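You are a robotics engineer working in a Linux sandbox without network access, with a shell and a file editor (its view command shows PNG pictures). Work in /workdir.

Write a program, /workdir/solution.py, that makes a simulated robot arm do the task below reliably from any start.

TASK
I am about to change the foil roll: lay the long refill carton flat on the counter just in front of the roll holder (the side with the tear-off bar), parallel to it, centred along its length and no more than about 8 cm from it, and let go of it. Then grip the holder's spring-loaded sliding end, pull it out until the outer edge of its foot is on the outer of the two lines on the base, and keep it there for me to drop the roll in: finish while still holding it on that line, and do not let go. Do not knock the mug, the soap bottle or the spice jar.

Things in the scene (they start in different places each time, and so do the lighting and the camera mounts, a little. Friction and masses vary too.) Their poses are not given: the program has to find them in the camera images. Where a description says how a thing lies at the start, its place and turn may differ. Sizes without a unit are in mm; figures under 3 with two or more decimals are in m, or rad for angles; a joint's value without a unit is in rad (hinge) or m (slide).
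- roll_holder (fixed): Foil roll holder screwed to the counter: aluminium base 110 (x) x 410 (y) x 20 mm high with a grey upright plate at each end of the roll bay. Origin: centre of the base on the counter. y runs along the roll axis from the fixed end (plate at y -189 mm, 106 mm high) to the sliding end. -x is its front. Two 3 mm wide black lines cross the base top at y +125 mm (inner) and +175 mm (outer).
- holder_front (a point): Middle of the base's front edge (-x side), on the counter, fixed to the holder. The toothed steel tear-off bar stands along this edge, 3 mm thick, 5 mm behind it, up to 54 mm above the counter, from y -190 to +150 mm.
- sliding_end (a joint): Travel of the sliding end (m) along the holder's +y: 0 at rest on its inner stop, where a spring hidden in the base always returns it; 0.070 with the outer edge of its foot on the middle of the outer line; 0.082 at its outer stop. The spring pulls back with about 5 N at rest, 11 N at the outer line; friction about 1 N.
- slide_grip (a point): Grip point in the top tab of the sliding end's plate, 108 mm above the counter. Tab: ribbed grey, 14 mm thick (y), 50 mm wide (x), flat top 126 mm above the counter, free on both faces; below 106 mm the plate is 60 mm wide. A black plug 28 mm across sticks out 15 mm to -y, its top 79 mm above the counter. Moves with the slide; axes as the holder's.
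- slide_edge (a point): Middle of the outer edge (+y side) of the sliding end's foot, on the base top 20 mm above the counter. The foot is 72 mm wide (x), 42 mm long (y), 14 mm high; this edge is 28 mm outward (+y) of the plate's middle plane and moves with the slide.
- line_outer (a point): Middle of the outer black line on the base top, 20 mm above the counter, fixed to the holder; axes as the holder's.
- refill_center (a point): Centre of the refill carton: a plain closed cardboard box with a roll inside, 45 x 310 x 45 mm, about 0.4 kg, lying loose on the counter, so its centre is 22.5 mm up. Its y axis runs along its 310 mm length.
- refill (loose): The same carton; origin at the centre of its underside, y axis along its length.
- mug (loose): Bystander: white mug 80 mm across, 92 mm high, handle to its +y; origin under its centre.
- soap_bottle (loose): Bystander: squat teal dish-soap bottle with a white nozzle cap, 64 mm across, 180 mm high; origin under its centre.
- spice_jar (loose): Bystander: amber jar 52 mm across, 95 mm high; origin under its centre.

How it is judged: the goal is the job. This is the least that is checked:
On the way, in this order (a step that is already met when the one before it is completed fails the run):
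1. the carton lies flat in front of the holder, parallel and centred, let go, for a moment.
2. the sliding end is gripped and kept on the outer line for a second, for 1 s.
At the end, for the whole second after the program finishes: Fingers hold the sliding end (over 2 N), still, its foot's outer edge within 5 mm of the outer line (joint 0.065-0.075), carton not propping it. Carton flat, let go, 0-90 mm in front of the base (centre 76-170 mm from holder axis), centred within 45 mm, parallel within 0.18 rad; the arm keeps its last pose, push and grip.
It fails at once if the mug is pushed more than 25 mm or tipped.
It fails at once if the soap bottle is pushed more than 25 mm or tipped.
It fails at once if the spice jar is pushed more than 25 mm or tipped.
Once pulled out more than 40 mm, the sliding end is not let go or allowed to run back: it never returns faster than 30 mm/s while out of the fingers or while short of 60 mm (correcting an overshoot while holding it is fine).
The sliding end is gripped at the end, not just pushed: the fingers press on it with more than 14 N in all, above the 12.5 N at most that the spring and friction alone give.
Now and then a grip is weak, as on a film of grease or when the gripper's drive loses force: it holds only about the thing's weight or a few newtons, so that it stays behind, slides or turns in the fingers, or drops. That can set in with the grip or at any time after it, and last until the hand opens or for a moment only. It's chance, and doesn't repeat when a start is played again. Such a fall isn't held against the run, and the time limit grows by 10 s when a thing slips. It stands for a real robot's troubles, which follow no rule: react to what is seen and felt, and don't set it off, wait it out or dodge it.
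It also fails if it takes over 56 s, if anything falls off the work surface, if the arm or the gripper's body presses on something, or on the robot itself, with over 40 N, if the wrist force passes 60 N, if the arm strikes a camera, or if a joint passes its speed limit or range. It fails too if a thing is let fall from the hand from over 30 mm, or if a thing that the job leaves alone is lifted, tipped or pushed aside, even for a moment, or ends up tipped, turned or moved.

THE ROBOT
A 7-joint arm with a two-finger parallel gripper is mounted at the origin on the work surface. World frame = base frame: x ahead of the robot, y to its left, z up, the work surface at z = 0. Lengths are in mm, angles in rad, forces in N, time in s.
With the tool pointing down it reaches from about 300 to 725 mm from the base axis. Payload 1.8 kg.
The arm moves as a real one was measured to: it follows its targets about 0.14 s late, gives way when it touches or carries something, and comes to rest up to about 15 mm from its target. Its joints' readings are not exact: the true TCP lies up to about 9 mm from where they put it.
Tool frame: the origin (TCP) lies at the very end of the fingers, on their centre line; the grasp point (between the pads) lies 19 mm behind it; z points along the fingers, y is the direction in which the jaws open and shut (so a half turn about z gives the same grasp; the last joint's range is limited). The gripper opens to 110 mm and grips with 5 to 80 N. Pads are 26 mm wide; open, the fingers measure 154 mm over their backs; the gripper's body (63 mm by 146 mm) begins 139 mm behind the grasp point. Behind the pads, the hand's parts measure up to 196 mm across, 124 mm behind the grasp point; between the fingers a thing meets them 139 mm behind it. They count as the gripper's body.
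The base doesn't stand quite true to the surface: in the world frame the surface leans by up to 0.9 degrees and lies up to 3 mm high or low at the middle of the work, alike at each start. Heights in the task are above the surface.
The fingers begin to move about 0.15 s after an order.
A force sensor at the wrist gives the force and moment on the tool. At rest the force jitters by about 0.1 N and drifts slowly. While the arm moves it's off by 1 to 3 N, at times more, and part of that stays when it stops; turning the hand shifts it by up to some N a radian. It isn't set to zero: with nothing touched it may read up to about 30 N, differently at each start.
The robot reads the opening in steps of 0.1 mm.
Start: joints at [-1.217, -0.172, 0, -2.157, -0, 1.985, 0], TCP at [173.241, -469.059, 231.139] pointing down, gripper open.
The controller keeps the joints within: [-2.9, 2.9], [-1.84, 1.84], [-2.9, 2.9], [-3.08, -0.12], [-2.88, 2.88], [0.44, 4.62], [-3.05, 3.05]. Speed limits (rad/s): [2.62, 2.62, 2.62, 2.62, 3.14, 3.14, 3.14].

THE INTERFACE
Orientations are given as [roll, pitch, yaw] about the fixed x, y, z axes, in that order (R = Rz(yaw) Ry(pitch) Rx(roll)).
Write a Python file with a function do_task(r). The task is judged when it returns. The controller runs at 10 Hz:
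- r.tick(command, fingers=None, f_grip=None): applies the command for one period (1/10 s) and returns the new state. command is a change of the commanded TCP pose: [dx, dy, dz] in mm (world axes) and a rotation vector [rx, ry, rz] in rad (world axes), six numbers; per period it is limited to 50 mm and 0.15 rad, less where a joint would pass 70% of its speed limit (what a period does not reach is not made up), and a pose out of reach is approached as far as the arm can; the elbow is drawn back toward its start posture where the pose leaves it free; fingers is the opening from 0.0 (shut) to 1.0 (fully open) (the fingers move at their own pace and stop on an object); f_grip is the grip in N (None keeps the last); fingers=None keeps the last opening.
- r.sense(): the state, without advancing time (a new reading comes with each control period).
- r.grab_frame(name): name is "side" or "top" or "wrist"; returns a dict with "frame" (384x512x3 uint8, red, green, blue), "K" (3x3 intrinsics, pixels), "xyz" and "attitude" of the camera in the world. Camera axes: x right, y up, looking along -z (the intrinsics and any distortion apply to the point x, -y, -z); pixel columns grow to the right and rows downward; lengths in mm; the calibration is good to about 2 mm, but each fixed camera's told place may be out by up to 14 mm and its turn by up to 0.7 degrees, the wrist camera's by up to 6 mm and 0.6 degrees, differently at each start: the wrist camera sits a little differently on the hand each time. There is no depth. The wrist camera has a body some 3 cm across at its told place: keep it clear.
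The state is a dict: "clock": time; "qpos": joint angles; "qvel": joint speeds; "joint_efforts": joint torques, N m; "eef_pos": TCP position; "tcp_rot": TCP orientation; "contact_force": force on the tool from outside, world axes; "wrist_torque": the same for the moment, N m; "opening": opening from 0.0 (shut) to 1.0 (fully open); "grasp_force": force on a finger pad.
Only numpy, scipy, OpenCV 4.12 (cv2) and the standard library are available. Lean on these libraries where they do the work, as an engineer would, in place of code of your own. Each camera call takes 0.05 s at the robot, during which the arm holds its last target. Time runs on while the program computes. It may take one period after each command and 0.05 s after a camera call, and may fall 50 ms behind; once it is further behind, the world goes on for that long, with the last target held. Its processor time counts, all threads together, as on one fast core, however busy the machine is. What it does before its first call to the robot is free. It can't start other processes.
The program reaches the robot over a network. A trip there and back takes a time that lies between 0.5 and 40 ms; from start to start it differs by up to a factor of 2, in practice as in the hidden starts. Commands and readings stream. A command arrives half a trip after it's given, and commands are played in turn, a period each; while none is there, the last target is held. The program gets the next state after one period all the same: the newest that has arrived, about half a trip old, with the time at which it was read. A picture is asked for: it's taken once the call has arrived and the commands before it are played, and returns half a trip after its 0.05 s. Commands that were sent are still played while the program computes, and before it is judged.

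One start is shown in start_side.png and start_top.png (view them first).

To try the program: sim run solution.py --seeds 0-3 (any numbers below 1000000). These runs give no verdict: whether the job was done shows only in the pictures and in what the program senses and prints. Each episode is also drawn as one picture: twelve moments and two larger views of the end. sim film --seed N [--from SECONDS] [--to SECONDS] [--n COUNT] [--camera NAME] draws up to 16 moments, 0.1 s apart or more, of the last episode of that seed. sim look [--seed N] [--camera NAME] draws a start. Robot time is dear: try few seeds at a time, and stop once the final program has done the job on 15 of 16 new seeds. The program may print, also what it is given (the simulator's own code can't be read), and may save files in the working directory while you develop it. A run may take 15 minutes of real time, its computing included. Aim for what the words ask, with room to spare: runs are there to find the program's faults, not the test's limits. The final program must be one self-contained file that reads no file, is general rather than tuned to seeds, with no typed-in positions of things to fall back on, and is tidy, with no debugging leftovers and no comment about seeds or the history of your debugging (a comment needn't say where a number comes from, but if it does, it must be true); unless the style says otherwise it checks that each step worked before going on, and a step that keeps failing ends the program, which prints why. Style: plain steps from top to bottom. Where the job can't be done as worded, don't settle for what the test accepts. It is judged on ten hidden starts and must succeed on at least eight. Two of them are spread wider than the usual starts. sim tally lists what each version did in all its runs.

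View /workdir/start_side.png

View /workdir/start_top.png

```bash
cd /workdir; ls -la; sim --help; sim run --help; sim look --help; sim film --help; nproc; python -c "import sys;print(sys.version)"
```

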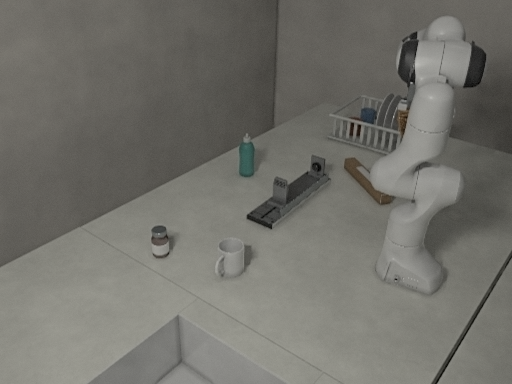

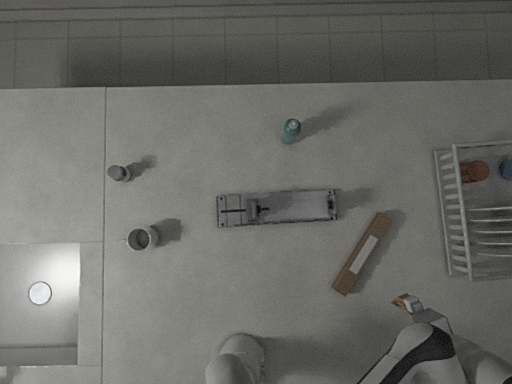

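```text
total 500
drwxr-xr-x  3 agent agent   4096 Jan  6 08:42 .
drwxr-xr-x 23 root  root    4096 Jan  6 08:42 ..
drwxr-xr-x  2 agent agent   4096 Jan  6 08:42 pics
-rw-r--r--  1 agent agent 229941 Jan  1  1970 start_side.png
-rw-r--r--  1 agent agent 264279 Jan  1  1970 start_top.png
usage: sim [-h] {run,look,film,tally} ...

positional arguments:
  {run,look,film,tally}

options:
  -h, --help            show this help message and exit
usage: sim run [-h] [--seeds SEEDS] [--film] program

positional arguments:
  program

options:
  -h, --help     show this help message and exit
  --seeds SEEDS
  --film
usage: sim look [-h] [--seed SEED] [--camera CAMERA]

options:
  -h, --help       show this help message and exit
  --seed SEED
  --camera CAMERA
usage: sim film [-h] [--seed SEED] [--from START] [--to STOP] [--n N]
                [--camera CAMERA]

options:
  -h, --help       show this help message and exit
  --seed SEED
  --from START
  --to STOP
  --n N
  --camera CAMERA
4
3.13.15 (main, Aug  5 2026, 12:25:43) [GCC 15.3.0]
```

```bash
cd /workdir; for s in 0 1 2 3 4 5 6 7 8 9 10 11; do sim look --seed $s --camera top; done; sim look --seed 0 --camera wrist; sim look --seed 0; ls pics
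```

```text
picture: /workdir/pics/look_1.png
picture: /workdir/pics/look_2.png
picture: /workdir/pics/look_3.png
picture: /workdir/pics/look_4.png
picture: /workdir/pics/look_5.png
picture: /workdir/pics/look_6.png
picture: /workdir/pics/look_7.png
picture: /workdir/pics/look_8.png
picture: /workdir/pics/look_9.png
picture: /workdir/pics/look_10.png
picture: /workdir/pics/look_11.png
picture: /workdir/pics/look_12.png
picture: /workdir/pics/look_13.png
picture: /workdir/pics/look_14.png
look_1.png
look_10.png
look_11.png
look_12.png
look_13.png
look_14.png
look_2.png
look_3.png
look_4.png
look_5.png
look_6.png
look_7.png
look_8.png
look_9.png
```

```bash
cd /workdir; python -c "
import cv2,numpy as np
im=[cv2.imread(f'pics/look_{i}.png') for i in range(1,13)]
print(im[0].shape)
cv2.imwrite('m.png',np.vstack([np.hstack(im[i*3:i*3+3]) for i in range(4)]))"
```

View /workdir/m.png

View /workdir/pics/look_13.png

```text
(384, 512, 3)
```

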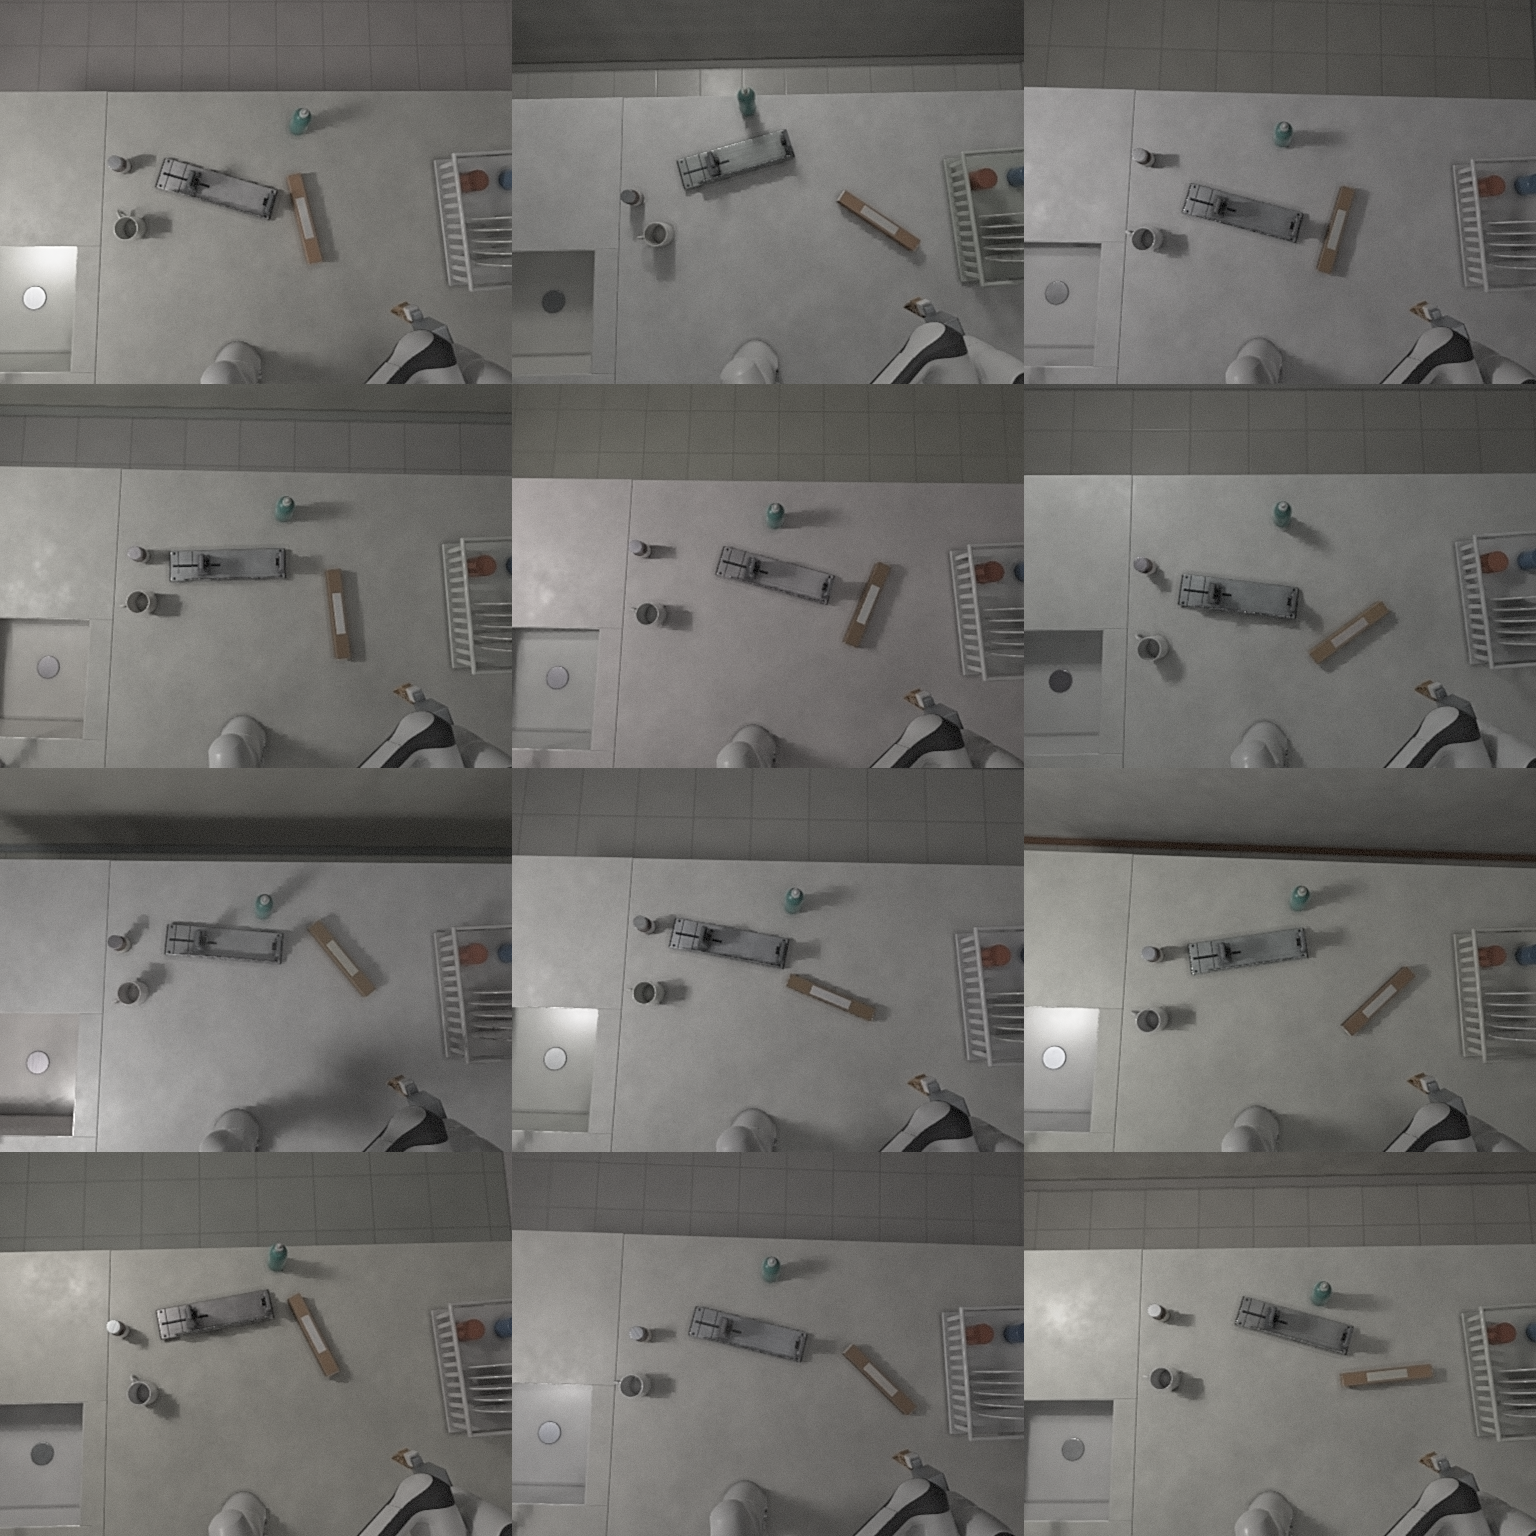

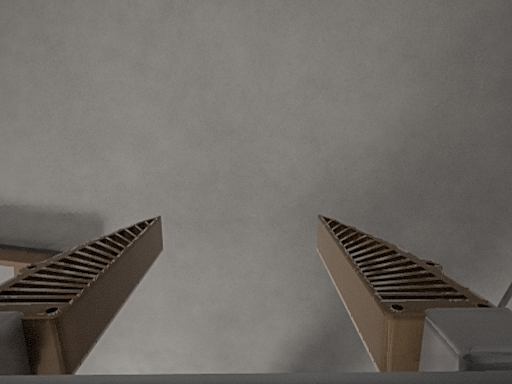

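```bash
cd /workdir; mkdir -p d; cat > p0.py <<'E'
import numpy as np,pickle,time
def do_task(r):
    s=r.sense();print(s)
    out={}
    for n in("top","side","wrist"):
        f=r.grab_frame(n);out[n]=f;print(n,{k:v for k,v in f.items() if k!='frame'})
    out['s']=s
    pickle.dump(out,open('d/p0.pkl','wb'))
E
sim run p0.py --seeds 0; ls d pics
```

```text
seed 0: ran (1.5 s)
  peaks (forces smoothed over 0.04 s; joint_speed as a share of its limit): {'wrist_N': 0.05, 'joint_speed': 0.0}
  printed:
    {'clock': 0.0, 'qpos': array([-1.21700441e+00, -1.72453464e-01,  2.35559858e-05, -2.15723068e+00,
           -1.27619277e-07,  1.98513516e+00,  8.36645928e-06]), 'qvel': array([-0.00379619, -0.00158032, -0.0029314 , -0.00028106,  0.0015906 ,
            0.00554354,  0.00143736]), 'joint_efforts': array([ 3.99145662e-01, -2.68267221e+01,  3.19649737e-01,  2.51114442e+01,
            7.51049746e-01,  2.64488611e+00, -2.21934699e-02]), 'eef_pos': array([ 173.21275103, -468.95753739,  231.26542418]), 'tcp_rot': array([ 3.14158850e+00, -3.57947491e-04, -1.21698951e+00]), 'contact_force': array([ 2.40748389,  4.57538373, -7.66046312]), 'wrist_torque': array([ 0.14627428, -0.0108887 ,  0.03810538]), 'grasp_force': 0.0, 'opening': 1.0004343891402716}
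    top {'K': array([[346.49457623,   0.        , 252.10141866],
           [  0.        , 346.49457623, 190.78609245],
           [  0.        ,   0.        ,   1.        ]]), 'xyz': array([ 478.52172003,  -43.98643397, 1230.70664952]), 'attitude': array([ 0.08958123, -0.00296962, -1.58379011])}
    side {'K': array([[525.63335005,   0.        , 260.64342785],
           [  0.        , 525.63335005, 179.96300283],
           [  0.        ,   0.        ,   1.        ]]), 'xyz': array([-429.56016717, 1281.99001097, 1028.25064114]), 'attitude': array([ 1.04732976, -0.03093636, -2.47595752])}
    wrist {'K': array([[324.30139205,   0.        , 256.28003681],
           [  0.        , 324.30139205, 195.06358092],
           [  0.        ,   0.        ,   1.        ]]), 'xyz': array([ 185.9905327, -541.6845168,  453.1232954]), 'attitude': array([-2.21071995e-01,  6.26460435e-04, -2.78706954e+00])}
1 run
d:
p0.pkl

pics:
look_1.png
look_10.png
look_11.png
look_12.png
look_13.png
look_14.png
look_2.png
look_3.png
look_4.png
look_5.png
look_6.png
look_7.png
look_8.png
look_9.png
```

```bash
cd /workdir; python -c "
import cv2,numpy as np
im=[cv2.resize(cv2.imread(f'pics/look_{i}.png')[110:250,140:350],None,fx=3.5,fy=3.5,interpolation=cv2.INTER_CUBIC) for i in (1,2,4,6,7,10)]
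cv2.imwrite('m.png',np.vstack([np.hstack(im[i*2:i*2+2]) for i in range(3)]))"
cat > p1.py <<'E'
import numpy as np,pickle,time
from scipy.spatial.transform import Rotation as Ro
def do_task(r):
    s=r.sense()
    out=[];log=[]
    cp=np.array(s['eef_pos']);cy=s['tcp_rot'][2]
    def go(p,y,n,w=8):
        nonlocal cp,cy
        p=np.array(p,float);u=np.linspace(0,1,n+1);u=u**3*(10-15*u+6*u*u)
        for a,b in zip(np.diff(u),u[1:]):
            s=r.tick(list((p-cp)*a)+[0,0,(y-cy)*a]);log.append((s,cp+(p-cp)*b))
        cp=p;cy=y
        for i in range(w):s=r.tick([0]*6);log.append((s,cp))
        print(p,y,s['eef_pos'].round(1),s['tcp_rot'].round(3),s['contact_force'].round(1),s['qpos'].round(2))
        out.append({n:r.grab_frame(n) for n in('wrist','top','side')}|{'s':s})
    go([400,-230,200],0,20)
    go([400,-230,120],0,10)
    go([470,40,260],0,20)
    go([500,170,220],-.25,15)
    go([500,170,160],-.25,10)
    for i in range(15):
        s=r.tick([0]*6,fingers=0.,f_grip=40);print(round(s['opening']*110,1),end=' ')
    go([500,170,160],-.25,1)
    pickle.dump((out,log),open('d/p1.pkl','wb'))
E
sim run p1.py --seeds 0
python -c "
import pickle,cv2,numpy as np
o,l=pickle.load(open('d/p1.pkl','rb'))
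im=[cv2.resize(x['wrist']['frame'][...,::-1],None,fx=1.5,fy=1.5,interpolation=cv2.INTER_CUBIC) for x in o]
cv2.imwrite('m2.png',np.vstack([np.hstack(im[i*2:i*2+2]) for i in range(3)]))"
```

View /workdir/m.png

View /workdir/m2.png

```text
seed 0: ran (16.4 s)
  peaks (forces smoothed over 0.04 s; joint_speed as a share of its limit): {'wrist_N': 1.15, 'joint_speed': 0.2}
  printed:
    [ 400. -230.  200.] 0 [ 397.1 -228.4  201.5] [ 3.141  0.006 -0.012] [ 1.3  4.3 -7.9] [-0.7  -0.28  0.17 -2.34  0.05  2.06 -0.55]
    [ 400. -230.  120.] 0 [ 400.1 -226.5  119.2] [-3.126e+00  1.000e-03 -1.000e-03] [ 1.2  4.  -7.7] [-0.62 -0.16  0.1  -2.45  0.04  2.28 -0.55]
    [470.  40. 260.] 0 [467.4  40.5 256.5] [-3.132 -0.009  0.011] [ 1.4  4.3 -7.8] [-0.17 -0.3   0.23 -2.21  0.08  1.93  0.01]
    [500. 170. 220.] -0.25 [494.1 169.9 217.5] [-3.13  0.01 -0.24] [ 1.4  4.  -7.6] [ 0.1  -0.09  0.21 -2.1   0.04  2.01  0.54]
    [500. 170. 160.] -0.25 [498.8 172.  158.6] [-3.131  0.017 -0.24 ] [ 1.4  4.3 -7.6] [ 0.2  -0.02  0.12 -2.17  0.02  2.15  0.55]
    110.0 105.2 71.4 30.5 4.2 0.5 0.5 0.5 0.5 0.5 0.5 0.5 0.5 0.5 0.5 [500. 170. 160.] -0.25 [498.9 171.9 158.7] [-3.132  0.017 -0.24 ] [ 1.4  4.4 -7.3] [ 0.27 -0.02  0.06 -2.17  0.02  2.15  0.55]
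seed 0 drawn, picture: /workdir/pics/film_2_0.png
1 run
```

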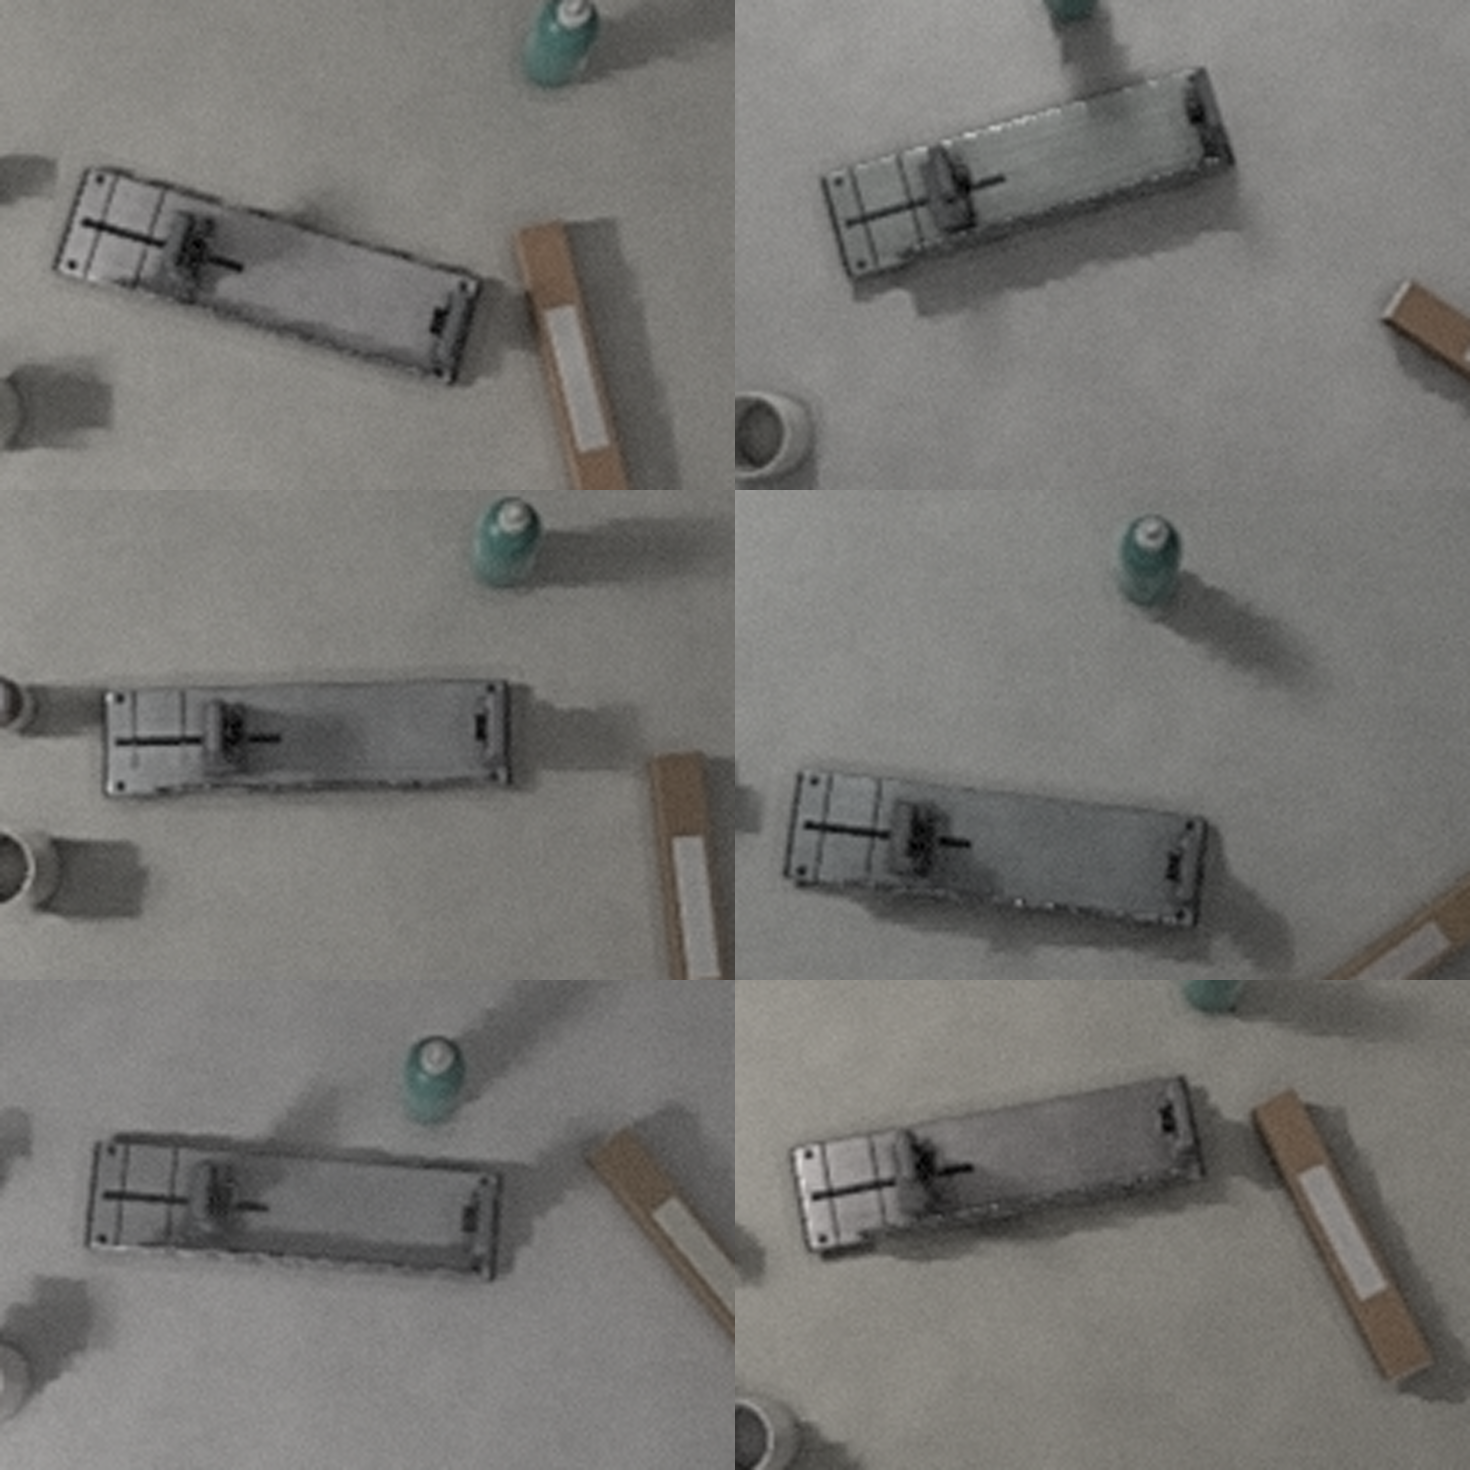

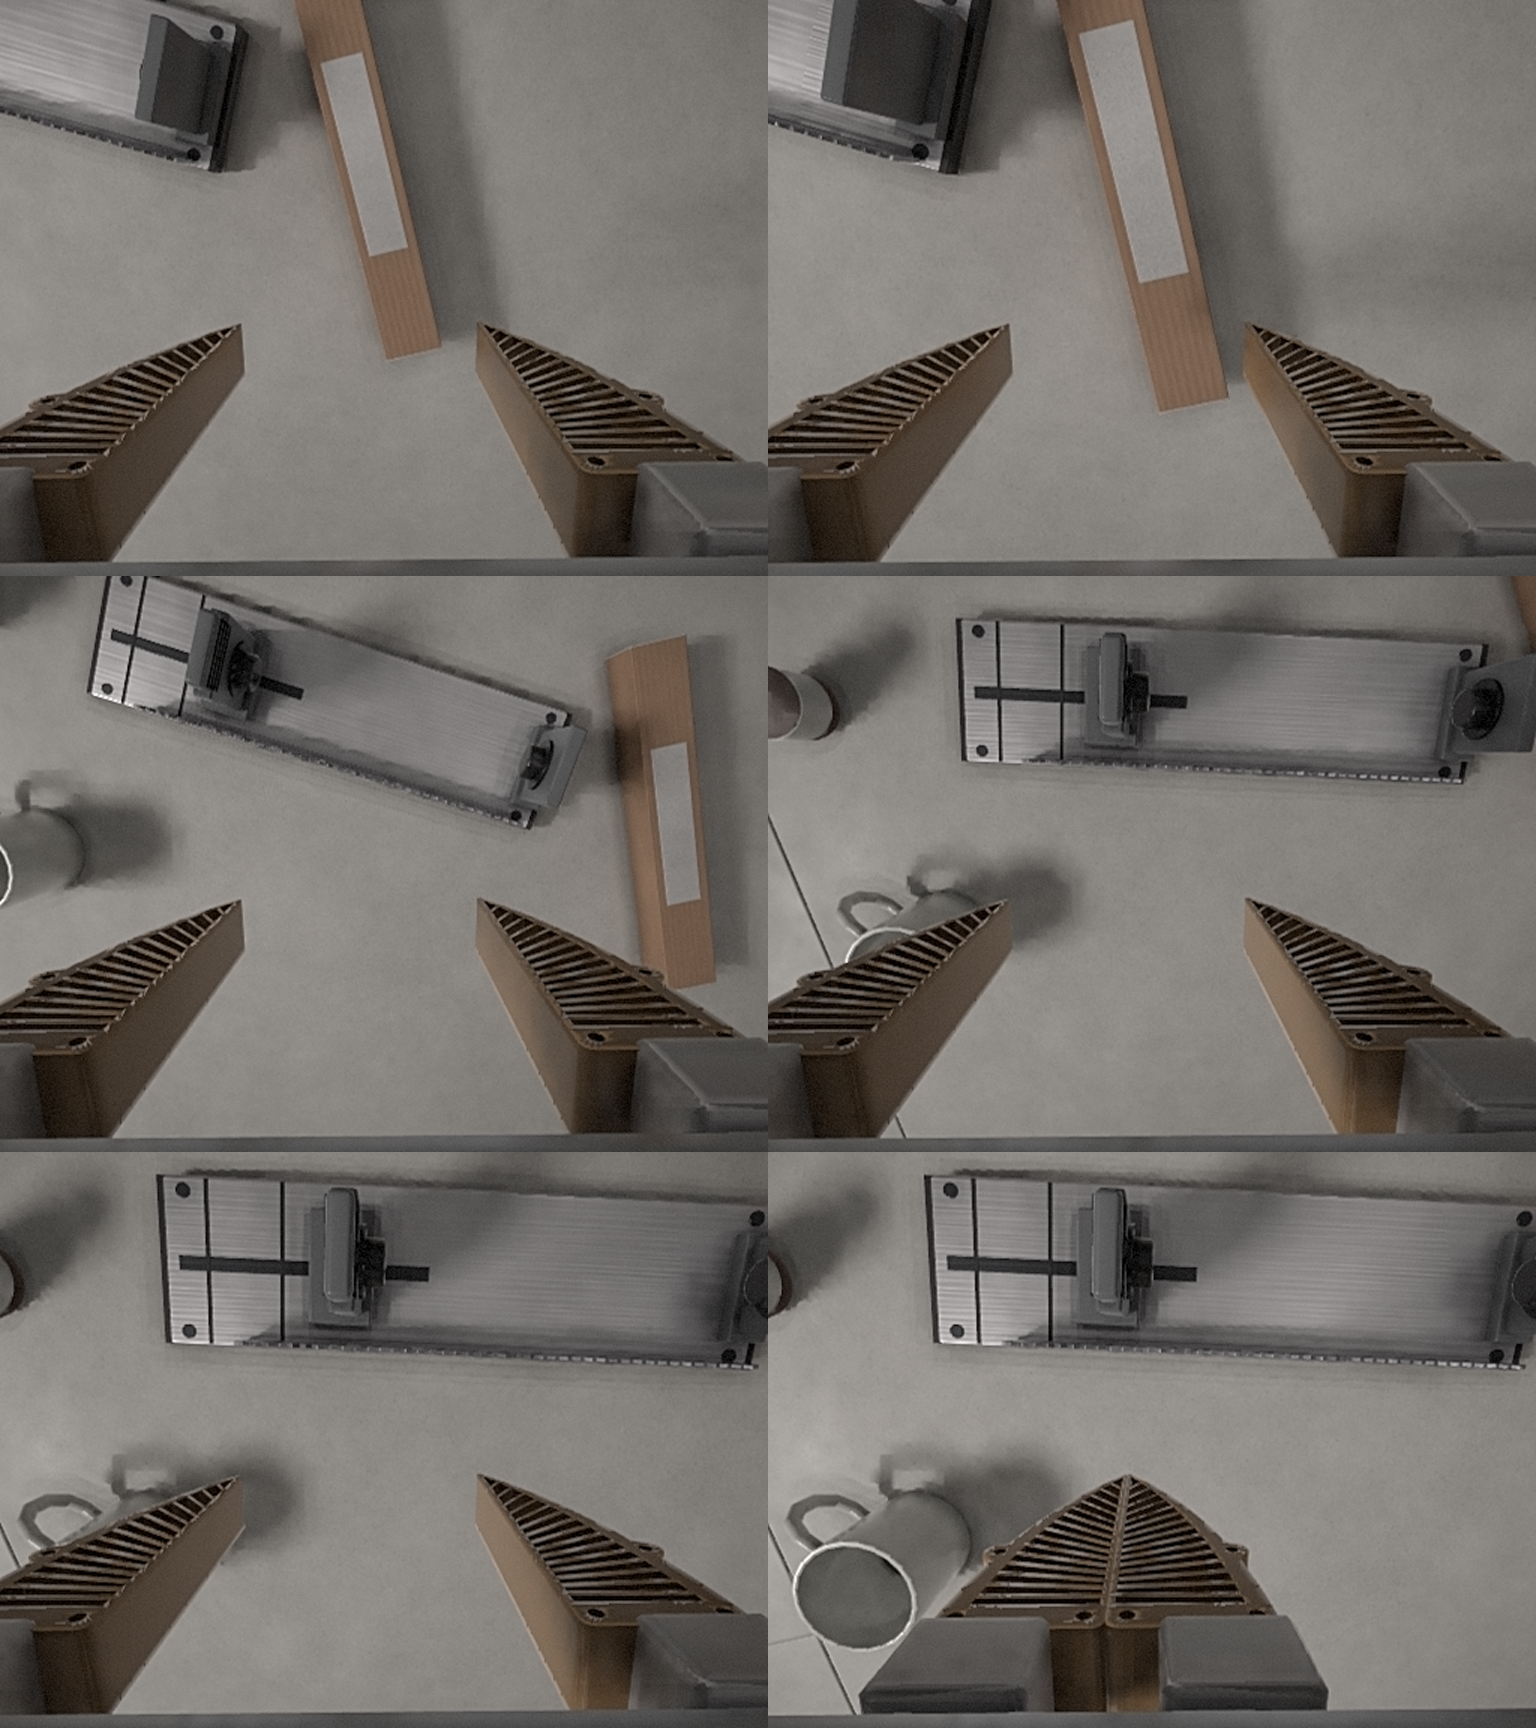

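```bash
cd /workdir; cat > t1.py <<'E'
import pickle,cv2,numpy as np
from scipy.spatial.transform import Rotation as Ro
from scipy.optimize import least_squares
np.set_printoptions(precision=2,suppress=True,linewidth=150)
o,l=pickle.load(open('d/p1.pkl','rb'))
def proj(f,P):
    R=Ro.from_euler('xyz',f['attitude']).as_matrix()
    c=(P-f['xyz'])@R*[1,-1,-1]; u=c@f['K'].T; return u[...,:2]/u[...,2:]
def back(f,u,z):
    R=Ro.from_euler('xyz',f['attitude']).as_matrix()
    d=R@(np.linalg.inv(f['K'])@[u[0],u[1],1]*[1,-1,-1]); return f['xyz']+d*(z-f['xyz'][2])/d[2]
f=o[3]['wrist']
S=np.array([back(f,(np.array(u)-[768,576]+.5)/1.5-.5,20) for u in[(978,631),(982,750),(1465,655),(1444,772)]]);print(S)
c=S.mean(0);d=S[:2].mean(0)-S[2:].mean(0);a=np.arctan2(d[1],d[0])-np.pi/2;print(c,a)
ims=[]
for k in(2,3,4):
    f=o[k]['wrist']
    Y,X=np.meshgrid(np.arange(230,-230,-1/3),np.arange(75,-75,-1/3))
    P=np.stack([c[0]+X*np.cos(a)-Y*np.sin(a),c[1]+X*np.sin(a)+Y*np.cos(a),X*0+20],-1)
    u=proj(f,P).astype('f4');im=cv2.remap(f['frame'][...,::-1].copy(),u[...,0],u[...,1],cv2.INTER_CUBIC)
    for y in(205,175,125,77,0,-205):cv2.line(im,((230-y)*3,0),((230-y)*3,40),(0,0,255))
    for x in(55,0,-55):cv2.line(im,(0,(75-x)*3),(40,(75-x)*3),(0,0,255))
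    ims.append(im)
    s=o[k]['s'];R=Ro.from_euler('xyz',s['tcp_rot']).as_matrix();print('cam in tool',(f['xyz']-s['eef_pos'])@R, R.T@(back(f,(160.3,215.5),s['eef_pos'][2])-s['eef_pos']),R.T@(back(f,(318,215.3),s['eef_pos'][2])-s['eef_pos']))
cv2.imwrite('m.png',np.vstack(ims))
for s,c in l[:46]:print(round(s['clock'],2),s['eef_pos']-c,s['contact_force'],s['wrist_torque'])
E
python t1.py; for s in $(seq 12 47); do sim look --seed $s --camera top >/dev/null; done; python -c "
import cv2,numpy as np
im=[cv2.imread(f'pics/look_{i}.png')[70:340,90:480] for i in range(15,51)]
cv2.imwrite('m2.png',np.vstack([np.hstack(im[i*5:i*5+5]) for i in range(7)]))"
```

View /workdir/m.png

View /workdir/m2.png

```text
[[ 689.86  254.2    20.  ]
 [ 601.51  280.1    20.  ]
 [ 580.07 -117.64   20.  ]
 [ 492.36  -92.04   20.  ]]
[590.95  81.15  20.  ] -0.2862101405914399
cam in tool [  72.72   13.18 -221.84] [  7.64 -55.47   0.58] [ 8.2  56.8  -0.44]
cam in tool [  72.72   13.21 -221.84] [  7.66 -55.35   0.56] [ 8.29 56.85 -0.74]
cam in tool [  72.73   13.21 -221.83] [  7.7  -55.29   0.44] [ 8.29 56.86 -0.73]
0.09 [-0.26 -0.28  0.04] [ 2.33  4.46 -7.56] [ 0.14 -0.02  0.04]
0.19 [-1.92 -2.04  0.27] [ 2.35  4.65 -7.61] [0.14 0.   0.04]
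0.29 [-5.41 -6.04  0.74] [ 2.2   3.93 -7.71] [0.11 0.05 0.04]
0.39 [ -9.97 -11.82   0.94] [ 0.69  4.09 -6.73] [0.08 0.06 0.04]
0.49 [-14.75 -18.63   0.38] [ 1.86  4.43 -7.09] [0.06 0.08 0.05]
0.59 [-19.25 -25.5   -0.68] [-0.18  4.12 -8.6 ] [0.02 0.06 0.04]
0.69 [-23.36 -31.36  -1.28] [ 0.21  4.43 -7.81] [0.01 0.06 0.03]
0.79 [-26.6  -36.16  -1.03] [ 0.49  4.45 -8.88] [0.   0.04 0.04]
0.89 [-28.16 -39.08  -0.2 ] [ 0.79  2.63 -9.17] [0.03 0.01 0.04]
0.99 [-28.57 -40.04   0.73] [ 1.28  4.8  -8.31] [ 0.05 -0.02  0.03]
1.09 [-28.17 -39.3    1.4 ] [ 1.34  4.48 -7.46] [ 0.08 -0.03  0.02]
1.19 [-27.05 -37.16   1.63] [ 2.26  4.23 -7.8 ] [ 0.11 -0.05  0.02]
1.29 [-25.2  -33.89   1.42] [ 0.17  3.95 -7.82] [ 0.14 -0.06  0.02]
1.39 [-22.55 -29.78   0.9 ] [ 2.12  5.82 -8.35] [ 0.13 -0.11  0.01]
1.49 [-19.65 -24.78   0.72] [ 2.57  5.67 -7.52] [ 0.17 -0.11  0.02]
1.59 [-16.68 -19.25   1.18] [ 1.3   5.94 -7.1 ] [ 0.2  -0.09  0.01]
1.69 [-13.55 -13.73   2.01] [ 1.87  4.33 -8.37] [ 0.2  -0.07  0.02]
1.79 [-10.35  -8.57   2.73] [ 0.7   5.24 -8.16] [ 0.2  -0.07 -0.  ]
1.89 [-7.42 -4.25  2.89] [ 2.43  4.72 -7.36] [ 0.19 -0.05 -0.01]
1.99 [-5.16 -1.23  2.45] [ 1.61  4.82 -7.59] [ 0.17 -0.04  0.  ]
2.09 [-4.09  0.11  1.87] [ 1.36  4.22 -7.98] [ 0.15 -0.02  0.  ]
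2.19 [-3.86  0.28  1.48] [ 0.94  4.09 -8.07] [ 0.13 -0.   -0.01]
2.29 [-3.91  0.1   1.3 ] [ 0.96  4.36 -7.81] [0.1  0.02 0.  ]
2.39 [-3.88  0.09  1.29] [ 1.08  3.9  -8.16] [ 0.1   0.01 -0.  ]
2.49 [-3.71  0.37  1.34] [ 0.89  3.89 -8.02] [ 0.09  0.02 -0.  ]
2.59 [-3.43  0.8   1.43] [ 1.02  4.04 -7.78] [ 0.09  0.01 -0.  ]
2.69 [-3.16  1.22  1.49] [ 1.17  4.11 -7.81] [ 0.09  0.01 -0.  ]
2.79 [-2.94  1.6   1.52] [ 1.28  4.27 -7.91] [ 0.09  0.01 -0.01]
3.09 [-2.6   2.12  2.13] [ 1.31  4.36 -7.65] [0.08 0.02 0.  ]
3.19 [-2.31  2.17  5.89] [ 1.22  3.75 -7.54] [0.09 0.03 0.  ]
3.29 [-1.44  2.04 12.94] [ 1.24  4.01 -7.1 ] [0.08 0.03 0.  ]
3.39 [-0.37  1.78 20.6 ] [ 0.8   3.77 -6.33] [ 0.08  0.04 -0.  ]
3.49 [ 0.46  1.69 25.98] [ 1.46  4.82 -7.34] [0.09 0.04 0.  ]
3.59 [ 0.9   1.9  27.29] [ 0.79  4.52 -7.15] [ 0.08  0.04 -0.  ]
3.69 [ 0.92  2.39 24.18] [ 1.16  3.26 -7.38] [ 0.07  0.04 -0.01]
3.79 [ 0.47  2.87 17.53] [ 1.3   3.34 -7.78] [0.07 0.05 0.  ]
3.89 [-0.09  3.29  9.28] [ 1.59  4.16 -9.23] [0.07 0.03 0.  ]
3.99 [-0.46  3.61  2.22] [ 1.09  4.88 -8.01] [ 0.05  0.04 -0.  ]
4.09 [-0.44  3.67 -0.84] [ 1.34  4.07 -8.12] [ 0.06  0.03 -0.  ]
4.19 [-0.15  3.55 -1.  ] [ 1.24  3.87 -7.75] [ 0.04  0.02 -0.01]
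4.29 [ 0.04  3.52 -0.93] [ 1.13  4.19 -7.57] [ 0.05  0.01 -0.01]
4.39 [ 0.1   3.52 -0.89] [ 1.22  4.09 -7.72] [ 0.05  0.03 -0.  ]
4.49 [ 0.12  3.52 -0.86] [ 1.14  4.26 -7.92] [ 0.06  0.03 -0.  ]
4.59 [ 0.12  3.49 -0.83] [ 1.41  4.21 -7.81] [ 0.05  0.03 -0.  ]
4.69 [ 0.11  3.47 -0.8 ] [ 1.1   4.03 -7.63] [ 0.05  0.03 -0.01]
4.79 [ 0.11  3.46 -0.78] [ 1.17  4.   -7.71] [ 0.05  0.03 -0.  ]
```

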